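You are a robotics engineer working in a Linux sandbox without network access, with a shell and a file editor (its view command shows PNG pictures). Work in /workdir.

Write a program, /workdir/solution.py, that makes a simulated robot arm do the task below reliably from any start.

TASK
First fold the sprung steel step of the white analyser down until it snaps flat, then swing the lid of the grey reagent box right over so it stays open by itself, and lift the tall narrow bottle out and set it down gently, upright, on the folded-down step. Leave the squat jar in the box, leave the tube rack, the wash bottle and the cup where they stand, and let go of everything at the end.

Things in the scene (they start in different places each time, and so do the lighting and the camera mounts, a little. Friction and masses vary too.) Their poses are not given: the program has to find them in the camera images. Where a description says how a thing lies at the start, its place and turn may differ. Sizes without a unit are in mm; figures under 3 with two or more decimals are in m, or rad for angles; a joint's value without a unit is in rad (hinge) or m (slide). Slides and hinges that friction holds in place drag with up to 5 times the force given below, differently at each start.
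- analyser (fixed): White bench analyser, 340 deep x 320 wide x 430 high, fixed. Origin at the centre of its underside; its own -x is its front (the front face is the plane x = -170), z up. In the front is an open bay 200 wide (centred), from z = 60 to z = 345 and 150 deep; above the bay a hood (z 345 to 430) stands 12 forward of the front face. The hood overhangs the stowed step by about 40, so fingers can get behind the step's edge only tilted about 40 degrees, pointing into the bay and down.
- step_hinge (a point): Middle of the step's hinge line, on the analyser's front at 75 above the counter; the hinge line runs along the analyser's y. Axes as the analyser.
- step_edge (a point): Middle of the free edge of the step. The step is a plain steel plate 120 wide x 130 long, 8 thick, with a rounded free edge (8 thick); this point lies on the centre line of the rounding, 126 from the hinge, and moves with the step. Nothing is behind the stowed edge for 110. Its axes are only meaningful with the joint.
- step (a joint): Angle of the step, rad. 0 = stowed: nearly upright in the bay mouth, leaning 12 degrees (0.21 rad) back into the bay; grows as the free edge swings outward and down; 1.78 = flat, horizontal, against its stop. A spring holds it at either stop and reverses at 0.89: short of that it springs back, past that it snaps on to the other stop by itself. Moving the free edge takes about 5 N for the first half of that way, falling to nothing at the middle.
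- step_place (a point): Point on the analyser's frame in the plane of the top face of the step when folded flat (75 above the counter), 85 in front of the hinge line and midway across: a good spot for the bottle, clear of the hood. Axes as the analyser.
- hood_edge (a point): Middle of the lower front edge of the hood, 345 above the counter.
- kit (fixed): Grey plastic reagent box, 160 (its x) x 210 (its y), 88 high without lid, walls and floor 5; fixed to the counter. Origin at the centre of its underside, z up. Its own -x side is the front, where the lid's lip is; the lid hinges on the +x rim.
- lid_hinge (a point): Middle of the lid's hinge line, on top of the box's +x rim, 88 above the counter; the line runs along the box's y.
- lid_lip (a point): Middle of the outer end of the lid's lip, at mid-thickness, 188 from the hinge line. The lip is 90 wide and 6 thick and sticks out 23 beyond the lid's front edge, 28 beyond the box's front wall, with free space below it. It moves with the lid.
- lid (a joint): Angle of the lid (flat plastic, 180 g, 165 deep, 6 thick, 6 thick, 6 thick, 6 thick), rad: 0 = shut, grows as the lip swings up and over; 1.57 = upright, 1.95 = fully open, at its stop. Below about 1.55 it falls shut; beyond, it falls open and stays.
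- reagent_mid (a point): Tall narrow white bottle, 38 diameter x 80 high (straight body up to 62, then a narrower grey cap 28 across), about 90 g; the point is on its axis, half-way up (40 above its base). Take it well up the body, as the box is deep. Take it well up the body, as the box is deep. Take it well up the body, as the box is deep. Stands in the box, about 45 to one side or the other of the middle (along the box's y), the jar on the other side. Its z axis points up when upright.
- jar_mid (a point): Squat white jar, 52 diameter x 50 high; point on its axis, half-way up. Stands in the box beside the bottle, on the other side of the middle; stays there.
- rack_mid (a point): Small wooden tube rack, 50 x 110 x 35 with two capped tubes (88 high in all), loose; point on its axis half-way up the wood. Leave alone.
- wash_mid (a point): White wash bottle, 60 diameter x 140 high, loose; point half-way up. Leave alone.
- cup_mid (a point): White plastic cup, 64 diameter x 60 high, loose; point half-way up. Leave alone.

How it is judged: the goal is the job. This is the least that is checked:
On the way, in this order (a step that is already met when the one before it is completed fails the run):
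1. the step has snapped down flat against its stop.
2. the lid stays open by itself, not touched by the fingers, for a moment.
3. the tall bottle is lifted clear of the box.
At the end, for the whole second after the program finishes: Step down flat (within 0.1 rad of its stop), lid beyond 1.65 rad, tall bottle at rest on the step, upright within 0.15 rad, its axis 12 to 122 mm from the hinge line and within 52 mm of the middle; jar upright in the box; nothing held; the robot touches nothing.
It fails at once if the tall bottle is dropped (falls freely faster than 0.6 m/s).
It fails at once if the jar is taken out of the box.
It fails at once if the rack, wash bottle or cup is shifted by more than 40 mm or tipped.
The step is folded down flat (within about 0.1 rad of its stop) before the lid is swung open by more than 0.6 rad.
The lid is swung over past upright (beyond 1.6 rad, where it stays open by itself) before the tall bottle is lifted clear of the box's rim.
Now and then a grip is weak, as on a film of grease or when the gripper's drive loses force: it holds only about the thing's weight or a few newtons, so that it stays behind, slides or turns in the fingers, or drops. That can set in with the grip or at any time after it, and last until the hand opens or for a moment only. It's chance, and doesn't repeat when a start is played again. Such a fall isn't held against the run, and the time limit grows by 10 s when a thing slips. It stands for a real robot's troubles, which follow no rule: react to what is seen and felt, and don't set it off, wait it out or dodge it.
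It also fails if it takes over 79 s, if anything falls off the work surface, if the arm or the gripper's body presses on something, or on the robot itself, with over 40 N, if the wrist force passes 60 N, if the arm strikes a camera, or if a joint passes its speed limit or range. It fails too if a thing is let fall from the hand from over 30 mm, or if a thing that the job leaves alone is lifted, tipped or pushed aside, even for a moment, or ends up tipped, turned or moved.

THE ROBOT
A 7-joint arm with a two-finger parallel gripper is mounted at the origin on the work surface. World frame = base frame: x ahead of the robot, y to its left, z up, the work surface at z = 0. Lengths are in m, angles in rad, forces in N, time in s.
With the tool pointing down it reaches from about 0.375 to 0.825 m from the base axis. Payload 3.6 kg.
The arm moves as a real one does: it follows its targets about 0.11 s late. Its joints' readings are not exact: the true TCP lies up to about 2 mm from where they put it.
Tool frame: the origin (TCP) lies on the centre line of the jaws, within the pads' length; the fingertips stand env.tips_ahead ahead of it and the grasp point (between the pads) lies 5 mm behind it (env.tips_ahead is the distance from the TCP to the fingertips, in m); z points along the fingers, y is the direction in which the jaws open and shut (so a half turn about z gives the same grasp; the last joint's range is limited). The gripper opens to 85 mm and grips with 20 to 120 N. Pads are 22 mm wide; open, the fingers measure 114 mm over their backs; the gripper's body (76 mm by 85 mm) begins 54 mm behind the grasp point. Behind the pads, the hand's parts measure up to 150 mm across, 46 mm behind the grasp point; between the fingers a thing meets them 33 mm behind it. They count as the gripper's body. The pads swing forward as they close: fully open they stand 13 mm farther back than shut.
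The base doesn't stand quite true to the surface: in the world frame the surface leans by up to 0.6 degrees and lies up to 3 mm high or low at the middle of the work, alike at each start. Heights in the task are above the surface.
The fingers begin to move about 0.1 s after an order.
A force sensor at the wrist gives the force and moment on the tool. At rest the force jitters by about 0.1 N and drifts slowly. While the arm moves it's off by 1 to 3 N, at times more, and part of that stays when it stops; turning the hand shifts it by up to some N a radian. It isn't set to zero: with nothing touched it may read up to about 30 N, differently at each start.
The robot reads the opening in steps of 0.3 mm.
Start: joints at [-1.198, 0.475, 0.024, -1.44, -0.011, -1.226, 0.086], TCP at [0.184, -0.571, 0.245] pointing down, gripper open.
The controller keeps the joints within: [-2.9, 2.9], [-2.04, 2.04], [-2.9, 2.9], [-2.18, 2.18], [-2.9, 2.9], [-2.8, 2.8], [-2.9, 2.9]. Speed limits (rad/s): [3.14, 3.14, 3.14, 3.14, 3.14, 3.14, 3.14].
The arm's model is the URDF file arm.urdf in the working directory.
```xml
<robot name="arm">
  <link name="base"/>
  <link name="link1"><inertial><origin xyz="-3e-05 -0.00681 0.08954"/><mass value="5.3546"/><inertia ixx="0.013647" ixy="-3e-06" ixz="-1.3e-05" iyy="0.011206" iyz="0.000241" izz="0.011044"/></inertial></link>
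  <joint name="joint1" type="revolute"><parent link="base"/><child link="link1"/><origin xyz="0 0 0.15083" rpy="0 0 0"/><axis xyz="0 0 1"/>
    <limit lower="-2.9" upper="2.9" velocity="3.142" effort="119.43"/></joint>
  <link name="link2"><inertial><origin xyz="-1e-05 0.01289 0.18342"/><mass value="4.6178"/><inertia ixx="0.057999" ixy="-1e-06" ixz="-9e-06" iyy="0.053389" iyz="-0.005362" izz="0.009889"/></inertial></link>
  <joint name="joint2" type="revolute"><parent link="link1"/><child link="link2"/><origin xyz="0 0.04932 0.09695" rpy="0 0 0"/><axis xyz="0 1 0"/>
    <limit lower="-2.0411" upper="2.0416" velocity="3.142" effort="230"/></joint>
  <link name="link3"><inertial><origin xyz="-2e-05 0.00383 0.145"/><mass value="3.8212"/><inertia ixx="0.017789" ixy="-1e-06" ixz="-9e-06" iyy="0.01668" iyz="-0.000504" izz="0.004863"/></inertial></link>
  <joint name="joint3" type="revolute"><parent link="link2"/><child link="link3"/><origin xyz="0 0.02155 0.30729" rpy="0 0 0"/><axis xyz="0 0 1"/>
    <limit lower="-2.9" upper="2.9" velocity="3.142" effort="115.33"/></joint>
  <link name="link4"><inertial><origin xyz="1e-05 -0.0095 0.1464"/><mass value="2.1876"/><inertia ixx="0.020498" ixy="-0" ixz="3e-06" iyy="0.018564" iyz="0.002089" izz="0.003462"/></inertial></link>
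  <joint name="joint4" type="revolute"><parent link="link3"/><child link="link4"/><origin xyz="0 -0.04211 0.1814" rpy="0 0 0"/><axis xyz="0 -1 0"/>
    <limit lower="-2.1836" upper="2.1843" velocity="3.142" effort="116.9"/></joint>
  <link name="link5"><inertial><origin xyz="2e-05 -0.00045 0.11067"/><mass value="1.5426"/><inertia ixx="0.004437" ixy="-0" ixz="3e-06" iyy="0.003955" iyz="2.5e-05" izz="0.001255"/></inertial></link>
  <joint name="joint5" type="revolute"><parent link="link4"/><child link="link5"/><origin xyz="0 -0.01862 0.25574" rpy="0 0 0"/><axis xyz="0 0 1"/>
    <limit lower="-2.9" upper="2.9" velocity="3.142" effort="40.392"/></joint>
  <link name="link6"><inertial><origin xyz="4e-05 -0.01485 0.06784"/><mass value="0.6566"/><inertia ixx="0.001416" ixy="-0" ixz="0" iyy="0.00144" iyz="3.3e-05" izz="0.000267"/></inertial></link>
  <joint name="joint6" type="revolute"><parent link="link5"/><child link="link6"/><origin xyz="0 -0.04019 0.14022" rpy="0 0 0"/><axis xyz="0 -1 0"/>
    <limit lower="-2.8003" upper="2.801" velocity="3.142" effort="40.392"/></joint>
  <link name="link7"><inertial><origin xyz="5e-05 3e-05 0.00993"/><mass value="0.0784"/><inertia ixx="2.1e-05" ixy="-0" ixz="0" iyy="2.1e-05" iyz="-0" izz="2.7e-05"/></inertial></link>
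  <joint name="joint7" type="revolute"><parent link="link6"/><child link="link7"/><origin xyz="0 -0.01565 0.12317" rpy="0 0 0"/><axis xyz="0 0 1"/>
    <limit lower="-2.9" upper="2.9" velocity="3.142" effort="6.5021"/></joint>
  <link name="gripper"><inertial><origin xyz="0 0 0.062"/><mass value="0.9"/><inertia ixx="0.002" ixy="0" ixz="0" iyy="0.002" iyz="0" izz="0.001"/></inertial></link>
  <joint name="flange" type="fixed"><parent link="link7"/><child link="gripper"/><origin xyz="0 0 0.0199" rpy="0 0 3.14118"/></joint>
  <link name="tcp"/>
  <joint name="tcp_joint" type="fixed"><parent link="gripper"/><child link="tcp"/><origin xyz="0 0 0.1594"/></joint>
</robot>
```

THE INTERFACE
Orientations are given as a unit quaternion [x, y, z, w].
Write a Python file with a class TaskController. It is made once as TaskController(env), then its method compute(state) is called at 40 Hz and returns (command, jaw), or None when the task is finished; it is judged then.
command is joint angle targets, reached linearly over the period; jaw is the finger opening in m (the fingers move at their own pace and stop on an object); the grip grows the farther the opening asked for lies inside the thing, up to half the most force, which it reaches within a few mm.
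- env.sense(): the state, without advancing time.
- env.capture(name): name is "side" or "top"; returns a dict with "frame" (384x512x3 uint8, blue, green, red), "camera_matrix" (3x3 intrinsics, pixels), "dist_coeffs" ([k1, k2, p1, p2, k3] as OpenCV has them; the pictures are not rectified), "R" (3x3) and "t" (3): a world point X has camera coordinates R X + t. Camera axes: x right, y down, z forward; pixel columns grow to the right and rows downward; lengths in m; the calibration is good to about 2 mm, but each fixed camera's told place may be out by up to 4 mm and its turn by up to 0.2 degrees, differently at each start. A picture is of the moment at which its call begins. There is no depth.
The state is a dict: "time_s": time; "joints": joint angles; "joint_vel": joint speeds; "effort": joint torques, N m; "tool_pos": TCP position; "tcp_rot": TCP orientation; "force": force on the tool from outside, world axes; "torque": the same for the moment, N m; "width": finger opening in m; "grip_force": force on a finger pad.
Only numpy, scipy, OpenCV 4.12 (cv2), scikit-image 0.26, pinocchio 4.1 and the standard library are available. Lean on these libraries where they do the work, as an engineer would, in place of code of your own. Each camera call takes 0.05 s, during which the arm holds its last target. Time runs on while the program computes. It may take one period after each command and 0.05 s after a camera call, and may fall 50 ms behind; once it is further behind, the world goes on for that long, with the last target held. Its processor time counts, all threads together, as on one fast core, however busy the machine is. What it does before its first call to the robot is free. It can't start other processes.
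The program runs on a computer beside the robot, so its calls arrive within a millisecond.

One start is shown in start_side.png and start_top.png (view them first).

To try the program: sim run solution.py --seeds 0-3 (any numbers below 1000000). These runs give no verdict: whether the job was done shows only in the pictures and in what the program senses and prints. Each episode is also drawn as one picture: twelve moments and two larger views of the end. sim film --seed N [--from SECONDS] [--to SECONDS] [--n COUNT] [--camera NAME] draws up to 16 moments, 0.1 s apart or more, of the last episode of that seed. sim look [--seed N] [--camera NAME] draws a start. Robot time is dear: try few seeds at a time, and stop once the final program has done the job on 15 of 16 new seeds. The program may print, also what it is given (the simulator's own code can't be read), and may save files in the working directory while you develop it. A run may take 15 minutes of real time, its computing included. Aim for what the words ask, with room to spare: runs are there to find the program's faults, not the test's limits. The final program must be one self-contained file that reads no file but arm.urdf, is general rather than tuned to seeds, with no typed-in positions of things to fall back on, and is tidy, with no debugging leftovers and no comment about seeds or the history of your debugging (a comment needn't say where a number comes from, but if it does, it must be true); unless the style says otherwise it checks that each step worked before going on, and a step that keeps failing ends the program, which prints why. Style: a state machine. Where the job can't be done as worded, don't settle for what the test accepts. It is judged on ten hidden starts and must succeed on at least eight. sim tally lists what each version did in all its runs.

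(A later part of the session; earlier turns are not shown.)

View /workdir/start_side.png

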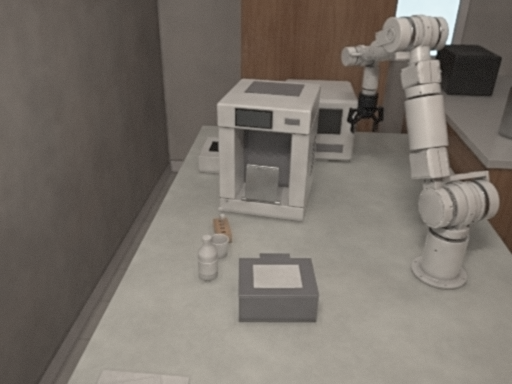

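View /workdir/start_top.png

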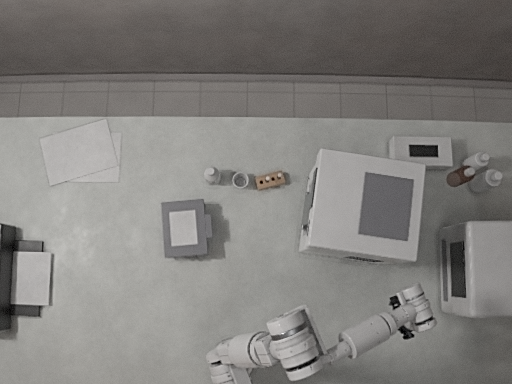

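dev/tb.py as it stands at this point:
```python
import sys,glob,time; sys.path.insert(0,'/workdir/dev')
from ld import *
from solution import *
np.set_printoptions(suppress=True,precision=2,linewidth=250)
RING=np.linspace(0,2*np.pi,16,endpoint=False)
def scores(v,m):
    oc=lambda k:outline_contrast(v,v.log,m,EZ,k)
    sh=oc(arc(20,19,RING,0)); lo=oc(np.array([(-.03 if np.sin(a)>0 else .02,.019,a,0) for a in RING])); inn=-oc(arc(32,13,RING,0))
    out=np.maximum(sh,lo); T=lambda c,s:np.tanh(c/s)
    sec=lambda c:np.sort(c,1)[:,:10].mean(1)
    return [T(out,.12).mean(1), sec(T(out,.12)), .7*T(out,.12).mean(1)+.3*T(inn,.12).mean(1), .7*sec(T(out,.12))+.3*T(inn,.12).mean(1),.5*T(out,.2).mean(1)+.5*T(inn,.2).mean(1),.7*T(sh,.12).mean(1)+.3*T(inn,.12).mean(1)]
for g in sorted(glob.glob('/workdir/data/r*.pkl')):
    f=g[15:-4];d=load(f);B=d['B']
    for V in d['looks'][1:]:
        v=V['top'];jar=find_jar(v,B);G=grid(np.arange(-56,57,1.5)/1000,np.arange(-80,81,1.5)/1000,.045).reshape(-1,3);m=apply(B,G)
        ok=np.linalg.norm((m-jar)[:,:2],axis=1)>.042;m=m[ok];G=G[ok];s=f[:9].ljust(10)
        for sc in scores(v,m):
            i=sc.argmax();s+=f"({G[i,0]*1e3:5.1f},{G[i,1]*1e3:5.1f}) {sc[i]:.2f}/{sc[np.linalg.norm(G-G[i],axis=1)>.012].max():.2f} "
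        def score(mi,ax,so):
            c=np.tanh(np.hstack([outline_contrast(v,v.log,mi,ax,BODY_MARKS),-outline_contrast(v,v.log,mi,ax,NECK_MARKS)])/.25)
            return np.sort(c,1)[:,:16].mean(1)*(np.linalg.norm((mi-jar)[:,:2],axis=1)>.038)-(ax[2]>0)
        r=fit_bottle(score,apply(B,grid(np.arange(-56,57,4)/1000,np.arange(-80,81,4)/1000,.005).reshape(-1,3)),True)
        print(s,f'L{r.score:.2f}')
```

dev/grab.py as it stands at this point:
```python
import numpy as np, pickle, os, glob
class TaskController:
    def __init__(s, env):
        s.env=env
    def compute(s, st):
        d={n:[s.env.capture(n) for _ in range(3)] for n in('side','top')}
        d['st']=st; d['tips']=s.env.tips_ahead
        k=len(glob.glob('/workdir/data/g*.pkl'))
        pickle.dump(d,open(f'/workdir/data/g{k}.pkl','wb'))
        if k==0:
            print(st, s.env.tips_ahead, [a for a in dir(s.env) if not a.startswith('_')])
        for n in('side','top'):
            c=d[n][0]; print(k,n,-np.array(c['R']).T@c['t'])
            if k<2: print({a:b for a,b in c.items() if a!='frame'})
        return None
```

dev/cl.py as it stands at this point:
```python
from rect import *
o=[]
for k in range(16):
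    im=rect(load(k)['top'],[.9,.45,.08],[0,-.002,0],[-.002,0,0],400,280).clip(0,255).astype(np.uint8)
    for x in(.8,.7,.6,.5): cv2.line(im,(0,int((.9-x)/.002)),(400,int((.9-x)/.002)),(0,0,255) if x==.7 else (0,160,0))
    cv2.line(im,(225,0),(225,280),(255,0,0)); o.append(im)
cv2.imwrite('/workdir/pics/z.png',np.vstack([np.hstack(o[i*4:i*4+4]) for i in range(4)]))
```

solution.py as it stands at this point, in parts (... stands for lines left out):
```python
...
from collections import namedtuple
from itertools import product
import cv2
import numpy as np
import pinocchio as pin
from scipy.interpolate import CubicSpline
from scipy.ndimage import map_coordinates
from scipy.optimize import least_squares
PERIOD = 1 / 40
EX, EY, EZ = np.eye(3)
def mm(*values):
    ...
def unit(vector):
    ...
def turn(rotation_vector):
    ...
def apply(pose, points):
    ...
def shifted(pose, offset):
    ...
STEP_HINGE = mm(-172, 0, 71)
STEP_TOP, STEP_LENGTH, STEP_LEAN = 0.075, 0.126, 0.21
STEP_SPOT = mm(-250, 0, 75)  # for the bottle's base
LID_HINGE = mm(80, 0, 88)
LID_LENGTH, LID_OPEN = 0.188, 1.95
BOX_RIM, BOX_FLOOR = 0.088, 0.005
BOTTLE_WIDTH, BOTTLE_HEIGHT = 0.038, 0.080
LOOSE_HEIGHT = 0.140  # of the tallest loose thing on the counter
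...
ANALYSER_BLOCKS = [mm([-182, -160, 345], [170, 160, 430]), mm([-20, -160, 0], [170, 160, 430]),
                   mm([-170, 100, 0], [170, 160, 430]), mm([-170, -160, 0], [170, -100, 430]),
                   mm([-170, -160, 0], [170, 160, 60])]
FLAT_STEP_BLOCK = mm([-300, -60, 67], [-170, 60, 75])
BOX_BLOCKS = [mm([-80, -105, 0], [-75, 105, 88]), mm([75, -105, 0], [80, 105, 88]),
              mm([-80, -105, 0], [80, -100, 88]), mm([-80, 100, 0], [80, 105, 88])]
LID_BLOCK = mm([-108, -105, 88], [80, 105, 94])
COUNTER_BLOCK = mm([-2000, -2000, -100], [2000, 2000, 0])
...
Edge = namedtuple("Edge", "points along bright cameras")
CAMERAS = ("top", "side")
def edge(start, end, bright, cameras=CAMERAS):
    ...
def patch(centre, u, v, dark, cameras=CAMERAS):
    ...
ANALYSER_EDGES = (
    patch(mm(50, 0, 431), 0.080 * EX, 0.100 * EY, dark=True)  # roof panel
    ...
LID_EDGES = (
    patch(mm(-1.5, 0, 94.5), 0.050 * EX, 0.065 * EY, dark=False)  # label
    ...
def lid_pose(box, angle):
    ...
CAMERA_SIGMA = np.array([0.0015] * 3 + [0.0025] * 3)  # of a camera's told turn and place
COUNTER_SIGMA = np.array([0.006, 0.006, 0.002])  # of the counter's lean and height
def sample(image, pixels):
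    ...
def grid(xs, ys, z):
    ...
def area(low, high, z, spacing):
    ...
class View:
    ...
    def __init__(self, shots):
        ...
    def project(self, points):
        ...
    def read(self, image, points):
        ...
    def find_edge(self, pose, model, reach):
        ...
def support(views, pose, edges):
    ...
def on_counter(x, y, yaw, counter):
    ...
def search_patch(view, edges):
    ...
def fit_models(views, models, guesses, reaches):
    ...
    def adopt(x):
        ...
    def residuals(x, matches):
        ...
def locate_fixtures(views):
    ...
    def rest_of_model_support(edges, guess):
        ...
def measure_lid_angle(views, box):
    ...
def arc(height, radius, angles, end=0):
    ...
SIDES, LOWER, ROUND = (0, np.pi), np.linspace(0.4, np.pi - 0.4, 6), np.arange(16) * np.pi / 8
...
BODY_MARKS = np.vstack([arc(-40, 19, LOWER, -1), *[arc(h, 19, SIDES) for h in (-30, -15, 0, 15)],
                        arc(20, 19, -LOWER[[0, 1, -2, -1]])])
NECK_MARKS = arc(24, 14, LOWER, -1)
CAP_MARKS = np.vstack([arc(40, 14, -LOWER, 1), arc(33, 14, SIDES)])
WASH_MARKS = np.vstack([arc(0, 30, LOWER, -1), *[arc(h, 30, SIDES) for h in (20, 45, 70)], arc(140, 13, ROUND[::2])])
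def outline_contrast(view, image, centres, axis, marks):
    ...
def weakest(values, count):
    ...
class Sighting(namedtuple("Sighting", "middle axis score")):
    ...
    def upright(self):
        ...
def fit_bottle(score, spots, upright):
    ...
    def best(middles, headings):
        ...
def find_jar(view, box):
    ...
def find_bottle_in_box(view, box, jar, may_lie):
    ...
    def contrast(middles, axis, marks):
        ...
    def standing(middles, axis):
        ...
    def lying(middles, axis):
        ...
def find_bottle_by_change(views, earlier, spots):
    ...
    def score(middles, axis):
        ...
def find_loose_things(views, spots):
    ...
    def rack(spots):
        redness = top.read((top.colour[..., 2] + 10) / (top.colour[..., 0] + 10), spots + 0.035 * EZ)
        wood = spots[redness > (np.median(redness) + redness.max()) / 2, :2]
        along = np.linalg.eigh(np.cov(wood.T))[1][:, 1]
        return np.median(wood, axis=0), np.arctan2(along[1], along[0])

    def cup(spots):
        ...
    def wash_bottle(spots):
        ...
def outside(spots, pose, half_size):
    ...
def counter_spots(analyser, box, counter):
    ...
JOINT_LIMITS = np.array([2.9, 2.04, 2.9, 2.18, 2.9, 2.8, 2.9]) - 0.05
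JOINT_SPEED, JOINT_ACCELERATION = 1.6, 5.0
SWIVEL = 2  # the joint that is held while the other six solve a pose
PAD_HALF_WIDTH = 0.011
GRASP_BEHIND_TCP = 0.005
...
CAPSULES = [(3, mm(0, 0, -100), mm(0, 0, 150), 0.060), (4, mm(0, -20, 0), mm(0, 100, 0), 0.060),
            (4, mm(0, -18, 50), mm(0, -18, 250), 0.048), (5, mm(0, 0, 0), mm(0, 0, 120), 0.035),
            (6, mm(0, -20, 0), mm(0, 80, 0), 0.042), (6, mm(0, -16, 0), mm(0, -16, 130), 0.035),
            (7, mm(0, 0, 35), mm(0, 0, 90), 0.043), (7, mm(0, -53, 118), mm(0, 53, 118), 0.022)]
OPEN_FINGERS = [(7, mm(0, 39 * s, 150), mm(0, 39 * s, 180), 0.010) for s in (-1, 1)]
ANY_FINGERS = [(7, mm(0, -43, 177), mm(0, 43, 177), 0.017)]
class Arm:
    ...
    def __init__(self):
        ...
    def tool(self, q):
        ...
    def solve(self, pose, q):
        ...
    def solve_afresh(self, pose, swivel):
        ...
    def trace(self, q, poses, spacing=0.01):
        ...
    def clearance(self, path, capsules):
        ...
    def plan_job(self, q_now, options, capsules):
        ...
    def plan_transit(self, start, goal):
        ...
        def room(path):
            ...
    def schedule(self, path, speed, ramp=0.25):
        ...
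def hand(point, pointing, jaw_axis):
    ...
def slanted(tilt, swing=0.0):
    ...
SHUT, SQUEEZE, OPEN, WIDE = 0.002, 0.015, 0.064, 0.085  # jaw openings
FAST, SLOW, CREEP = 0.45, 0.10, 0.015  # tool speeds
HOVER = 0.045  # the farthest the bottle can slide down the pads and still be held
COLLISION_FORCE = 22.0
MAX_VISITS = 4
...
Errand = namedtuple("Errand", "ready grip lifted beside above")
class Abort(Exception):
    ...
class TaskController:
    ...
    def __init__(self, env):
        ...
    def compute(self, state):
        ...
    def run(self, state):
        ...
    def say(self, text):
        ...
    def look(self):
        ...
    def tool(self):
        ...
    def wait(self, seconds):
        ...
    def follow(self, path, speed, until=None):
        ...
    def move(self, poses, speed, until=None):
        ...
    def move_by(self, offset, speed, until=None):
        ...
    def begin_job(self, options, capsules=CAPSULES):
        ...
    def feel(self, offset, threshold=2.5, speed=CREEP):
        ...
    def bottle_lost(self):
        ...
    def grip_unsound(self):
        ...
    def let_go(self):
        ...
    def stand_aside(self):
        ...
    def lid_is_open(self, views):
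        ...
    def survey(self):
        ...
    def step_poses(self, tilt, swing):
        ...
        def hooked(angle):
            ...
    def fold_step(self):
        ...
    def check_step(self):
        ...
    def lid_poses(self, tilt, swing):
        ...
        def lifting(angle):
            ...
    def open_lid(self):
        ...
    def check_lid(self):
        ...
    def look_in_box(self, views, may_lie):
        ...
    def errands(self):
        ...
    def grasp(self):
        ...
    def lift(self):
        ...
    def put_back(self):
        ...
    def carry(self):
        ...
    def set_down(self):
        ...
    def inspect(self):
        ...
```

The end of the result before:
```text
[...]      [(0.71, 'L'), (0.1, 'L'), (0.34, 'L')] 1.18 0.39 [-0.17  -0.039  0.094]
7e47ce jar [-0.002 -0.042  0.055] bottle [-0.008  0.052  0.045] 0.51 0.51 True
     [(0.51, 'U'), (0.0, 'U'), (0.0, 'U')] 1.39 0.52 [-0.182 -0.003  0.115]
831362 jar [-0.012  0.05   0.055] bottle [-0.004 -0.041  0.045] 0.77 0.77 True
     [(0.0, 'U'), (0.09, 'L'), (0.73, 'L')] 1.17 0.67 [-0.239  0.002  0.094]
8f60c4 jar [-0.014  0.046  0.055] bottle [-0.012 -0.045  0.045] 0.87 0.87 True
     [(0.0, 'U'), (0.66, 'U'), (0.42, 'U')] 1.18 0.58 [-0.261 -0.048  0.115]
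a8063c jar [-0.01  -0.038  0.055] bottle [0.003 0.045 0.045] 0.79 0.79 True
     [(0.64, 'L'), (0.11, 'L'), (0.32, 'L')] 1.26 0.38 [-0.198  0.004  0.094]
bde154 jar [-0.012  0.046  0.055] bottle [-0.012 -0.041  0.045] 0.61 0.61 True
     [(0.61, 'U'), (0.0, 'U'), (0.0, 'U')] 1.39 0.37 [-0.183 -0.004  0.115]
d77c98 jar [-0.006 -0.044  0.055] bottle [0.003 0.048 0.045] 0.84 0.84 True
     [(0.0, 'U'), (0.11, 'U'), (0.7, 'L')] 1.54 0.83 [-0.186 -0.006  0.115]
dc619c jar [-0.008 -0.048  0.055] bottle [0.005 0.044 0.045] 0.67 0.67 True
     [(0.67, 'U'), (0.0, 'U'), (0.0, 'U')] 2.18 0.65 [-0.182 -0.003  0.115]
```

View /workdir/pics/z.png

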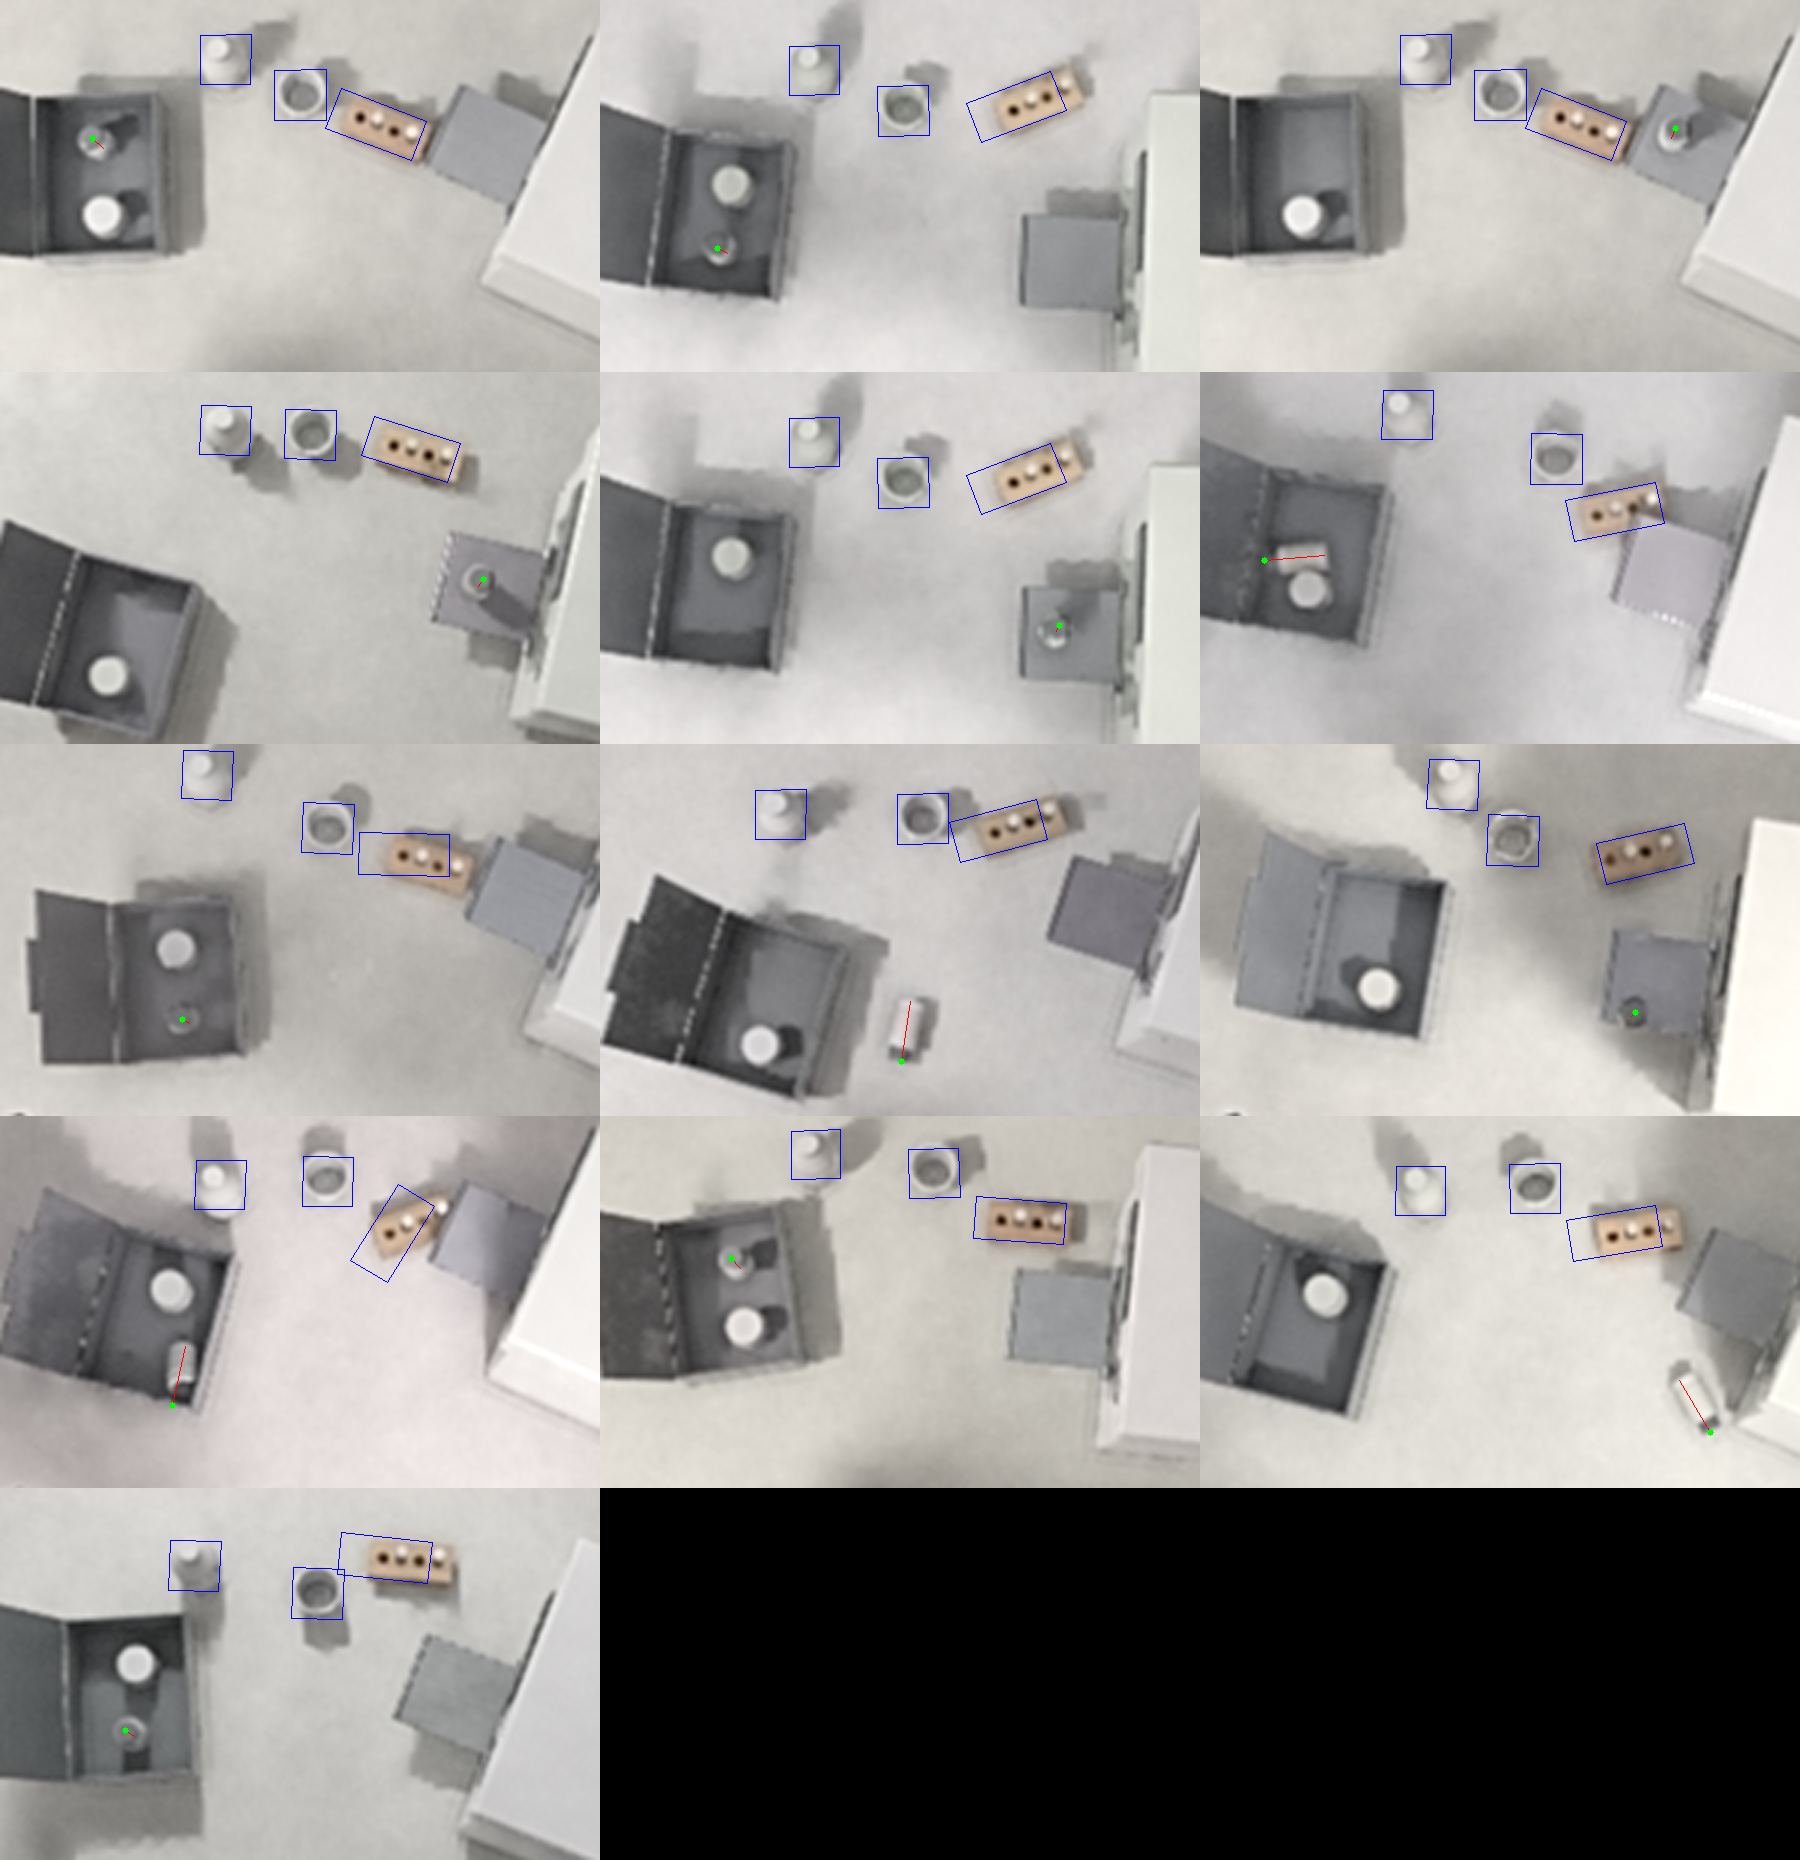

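```bash
cd /workdir; python3 - <<'E'
s=open('solution.py').read()
a=s.index("        wood = spots[redness"); b=s.index("    def cup(")
s=s[:a]+'''        wood = spots[redness > min(1.13 * np.median(redness), np.sort(redness)[-50]), :2]
        wood = wood[np.linalg.norm(wood - np.median(wood, axis=0), axis=1) < 0.09]
        centre, (length, width), degrees = cv2.minAreaRect(wood.astype(np.float32))
        return centre, np.radians(degrees + 90 * (width > length))

'''+s[b:]
open('solution.py','w').write(s)
E
cat > dev/off2.py <<'E'
import sys,pickle,time; sys.path.insert(0,'/workdir'); sys.path.insert(0,'/workdir/dev')
import numpy as np, solution as S, cv2
np.set_printoptions(suppress=True,precision=3,linewidth=200)
class Env:
    tips_ahead=.014
    def __init__(s,k): s.d=pickle.load(open(f'/workdir/data/g{k}.pkl','rb')); s.st=dict(s.d['st'])
    def sense(s): return s.st
    def capture(s,n): return s.d[n][0]
rng=np.random.default_rng(0); ims=[]
for k in range(16):
    e=Env(k);c=S.TaskController(e)
    for _ in c.survey(): pass
    c.arm.blocks['lid']=(S.lid_pose(c.box,1.84),S.LID_BLOCK)
    for _ in c.stand_aside(): pass
    cap=S.CAPSULES+S.OPEN_FINGERS; out=[]
    def test(b):
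        c.bottle=b;t=time.process_time();o=c.errands();p=c.arm.plan_job(c.q,o,cap);dt=time.process_time()-t
        if p is None: return f'FAIL({dt:.1f})'
        tr=c.arm.plan_transit(c.q,p[0]); path=c.arm.trace(p[0],p[1][1:])
        if path is None: return 'TRACE'
        return f"{'NOTRANSIT' if tr is None else ''}{c.arm.clearance(path,cap).min()*1e3:.0f}({dt:.1f})"
    for x,y in((12,50),(-18,-50),(0,-38)):
        c.arm.blocks['jar']=(S.shifted(c.box,c.box.rotation@S.mm(0,-np.sign(y)*40,55)),S.mm([-24,-24,-50],[24,24,0]))
        out.append(test(S.Sighting(S.apply(c.box,S.mm(x,y,45)),S.EZ,1)))
    sp=S.counter_spots(c.analyser,c.box,c.counter);L=S.find_loose_things(c.first_views,sp);c.arm.blocks.update(L)
    v=c.first_views['top'];im=cv2.resize(v.colour.astype(np.uint8),None,fx=2,fy=2)
    for pose,q in L.values(): cv2.polylines(im,[(v.project(S.apply(pose,np.array([[q[i,0],q[j,1],.03] for i,j in((0,0),(0,1),(1,1),(1,0))])))*2+.5).astype(np.int32)],1,(255,0,0))
    out.append('|')
    a,b=S.apply(c.box,S.mm(-110,0,0)),S.apply(c.analyser,S.mm(-275,-115,0))
    for i in range(9):
        while True:
            p=a+(b-a)*rng.uniform()+np.r_[rng.normal(size=2)*.04,0]
            if all(len(S.outside(p[None],P,h)) for P,h in((c.box,S.mm(110,135)),(c.analyser,S.mm(205,195)))): break
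        ax=S.EZ if i<2 else S.turn(rng.uniform(0,6.28)*S.EZ)@S.EX
        r=test(S.Sighting(p+(.04 if i<2 else .019)*S.EZ,ax,1));out.append(r)
        cv2.arrowedLine(im,*[tuple((v.project(p+s*.04*ax)*2).astype(int).tolist()) for s in(-1,1)],(0,0,255) if r[0] in 'FTN' else (0,160,0),2,tipLength=.3)
    ims.append(im[270:600,280:720]);print(k,*out,flush=True)
cv2.imwrite('/workdir/pics/z.png',np.vstack([np.hstack(ims[i*4:i*4+4]) for i in range(4)]))
E
OMP_NUM_THREADS=1 python3 dev/off2.py
```

View /workdir/pics/z.png

```text
0 7(0.7) 5(0.5) 15(0.1) | 26(0.0) 23(0.0) 13(0.5) 14(0.4) 12(0.4) 11(0.5) 14(0.7) 13(0.3) 13(0.2)
1 7(0.6) 5(0.5) 15(0.2) | 18(0.1) 26(0.0) 13(0.3) 13(0.5) 6(0.3) FAIL(0.5) 13(0.4) 13(0.4) FAIL(0.4)
2 4(1.0) 5(0.6) 15(0.2) | 15(0.1) 26(0.0) FAIL(0.8) 13(0.1) 14(0.4) 13(0.3) FAIL(0.4) 13(0.2) FAIL(0.5)
3 3(0.5) 5(0.4) 15(0.1) | 26(0.0) 26(0.0) 13(0.4) 13(0.5) FAIL(0.3) FAIL(0.3) 13(0.1) 13(0.3) 13(0.8)
4 4(0.6) 5(0.4) 15(0.1) | 24(0.3) 26(0.3) FAIL(0.4) 13(0.5) FAIL(0.1) 13(0.6) FAIL(0.6) 13(0.3) 13(0.5)
5 4(0.5) 5(0.4) 11(0.2) | 4(0.9) 26(0.0) 13(0.1) FAIL(0.5) 14(0.4) 13(0.3) 13(0.5) 14(0.3) FAIL(0.4)
6 3(0.8) 5(0.4) 15(0.1) | 21(0.0) 26(0.0) 10(0.4) FAIL(0.3) 13(0.5) 13(0.3) 14(0.1) FAIL(0.0) 13(0.6)
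7 3(0.6) 5(0.6) 15(0.1) | 26(0.0) 5(0.8) FAIL(0.6) 13(0.4) 13(0.5) FAIL(0.5) FAIL(0.4) FAIL(0.5) 12(0.7)
8 7(0.5) 5(0.3) 15(0.1) | FAIL(0.8) 26(0.0) 13(0.4) FAIL(0.4) FAIL(0.2) FAIL(0.3) 13(0.5) 13(0.5) FAIL(0.1)
9 3(0.6) 5(0.5) 15(0.1) | 26(0.0) 26(0.0) FAIL(0.4) FAIL(0.5) 13(0.3) 10(0.6) 13(0.3) 13(0.4) FAIL(0.4)
10 7(0.4) 5(0.5) 15(0.1) | 25(0.0) 26(0.0) FAIL(0.5) 7(0.2) 13(0.6) FAIL(0.2) 13(0.8) 13(0.2) FAIL(0.7)
11 4(1.3) 5(0.4) 15(0.2) | 26(0.0) 21(0.0) 13(0.3) 2(0.5) 13(0.4) 12(0.6) 13(0.3) 13(0.1) 13(0.4)
12 4(0.5) 5(0.3) 15(0.1) | 18(0.1) 26(0.2) 13(0.2) FAIL(0.4) FAIL(0.1) 5(0.4) 13(0.1) 13(0.5) 13(0.4)
13 7(0.6) 5(0.4) 15(0.2) | 26(0.0) 17(0.2) FAIL(0.3) 13(0.6) 13(0.2) 13(0.4) 12(0.5) 13(0.1) 13(0.2)
14 3(0.7) 5(0.5) 15(0.1) | 19(0.0) 20(0.0) 13(0.4) 13(0.2) 13(0.4) FAIL(0.1) 13(0.4) FAIL(0.4) FAIL(0.5)
15 4(0.6) 5(0.5) 15(0.1) | 26(0.0) 26(0.0) 13(0.5) 13(0.5) 13(0.1) 14(0.2) 13(0.4) 13(0.4) FAIL(0.4)
```

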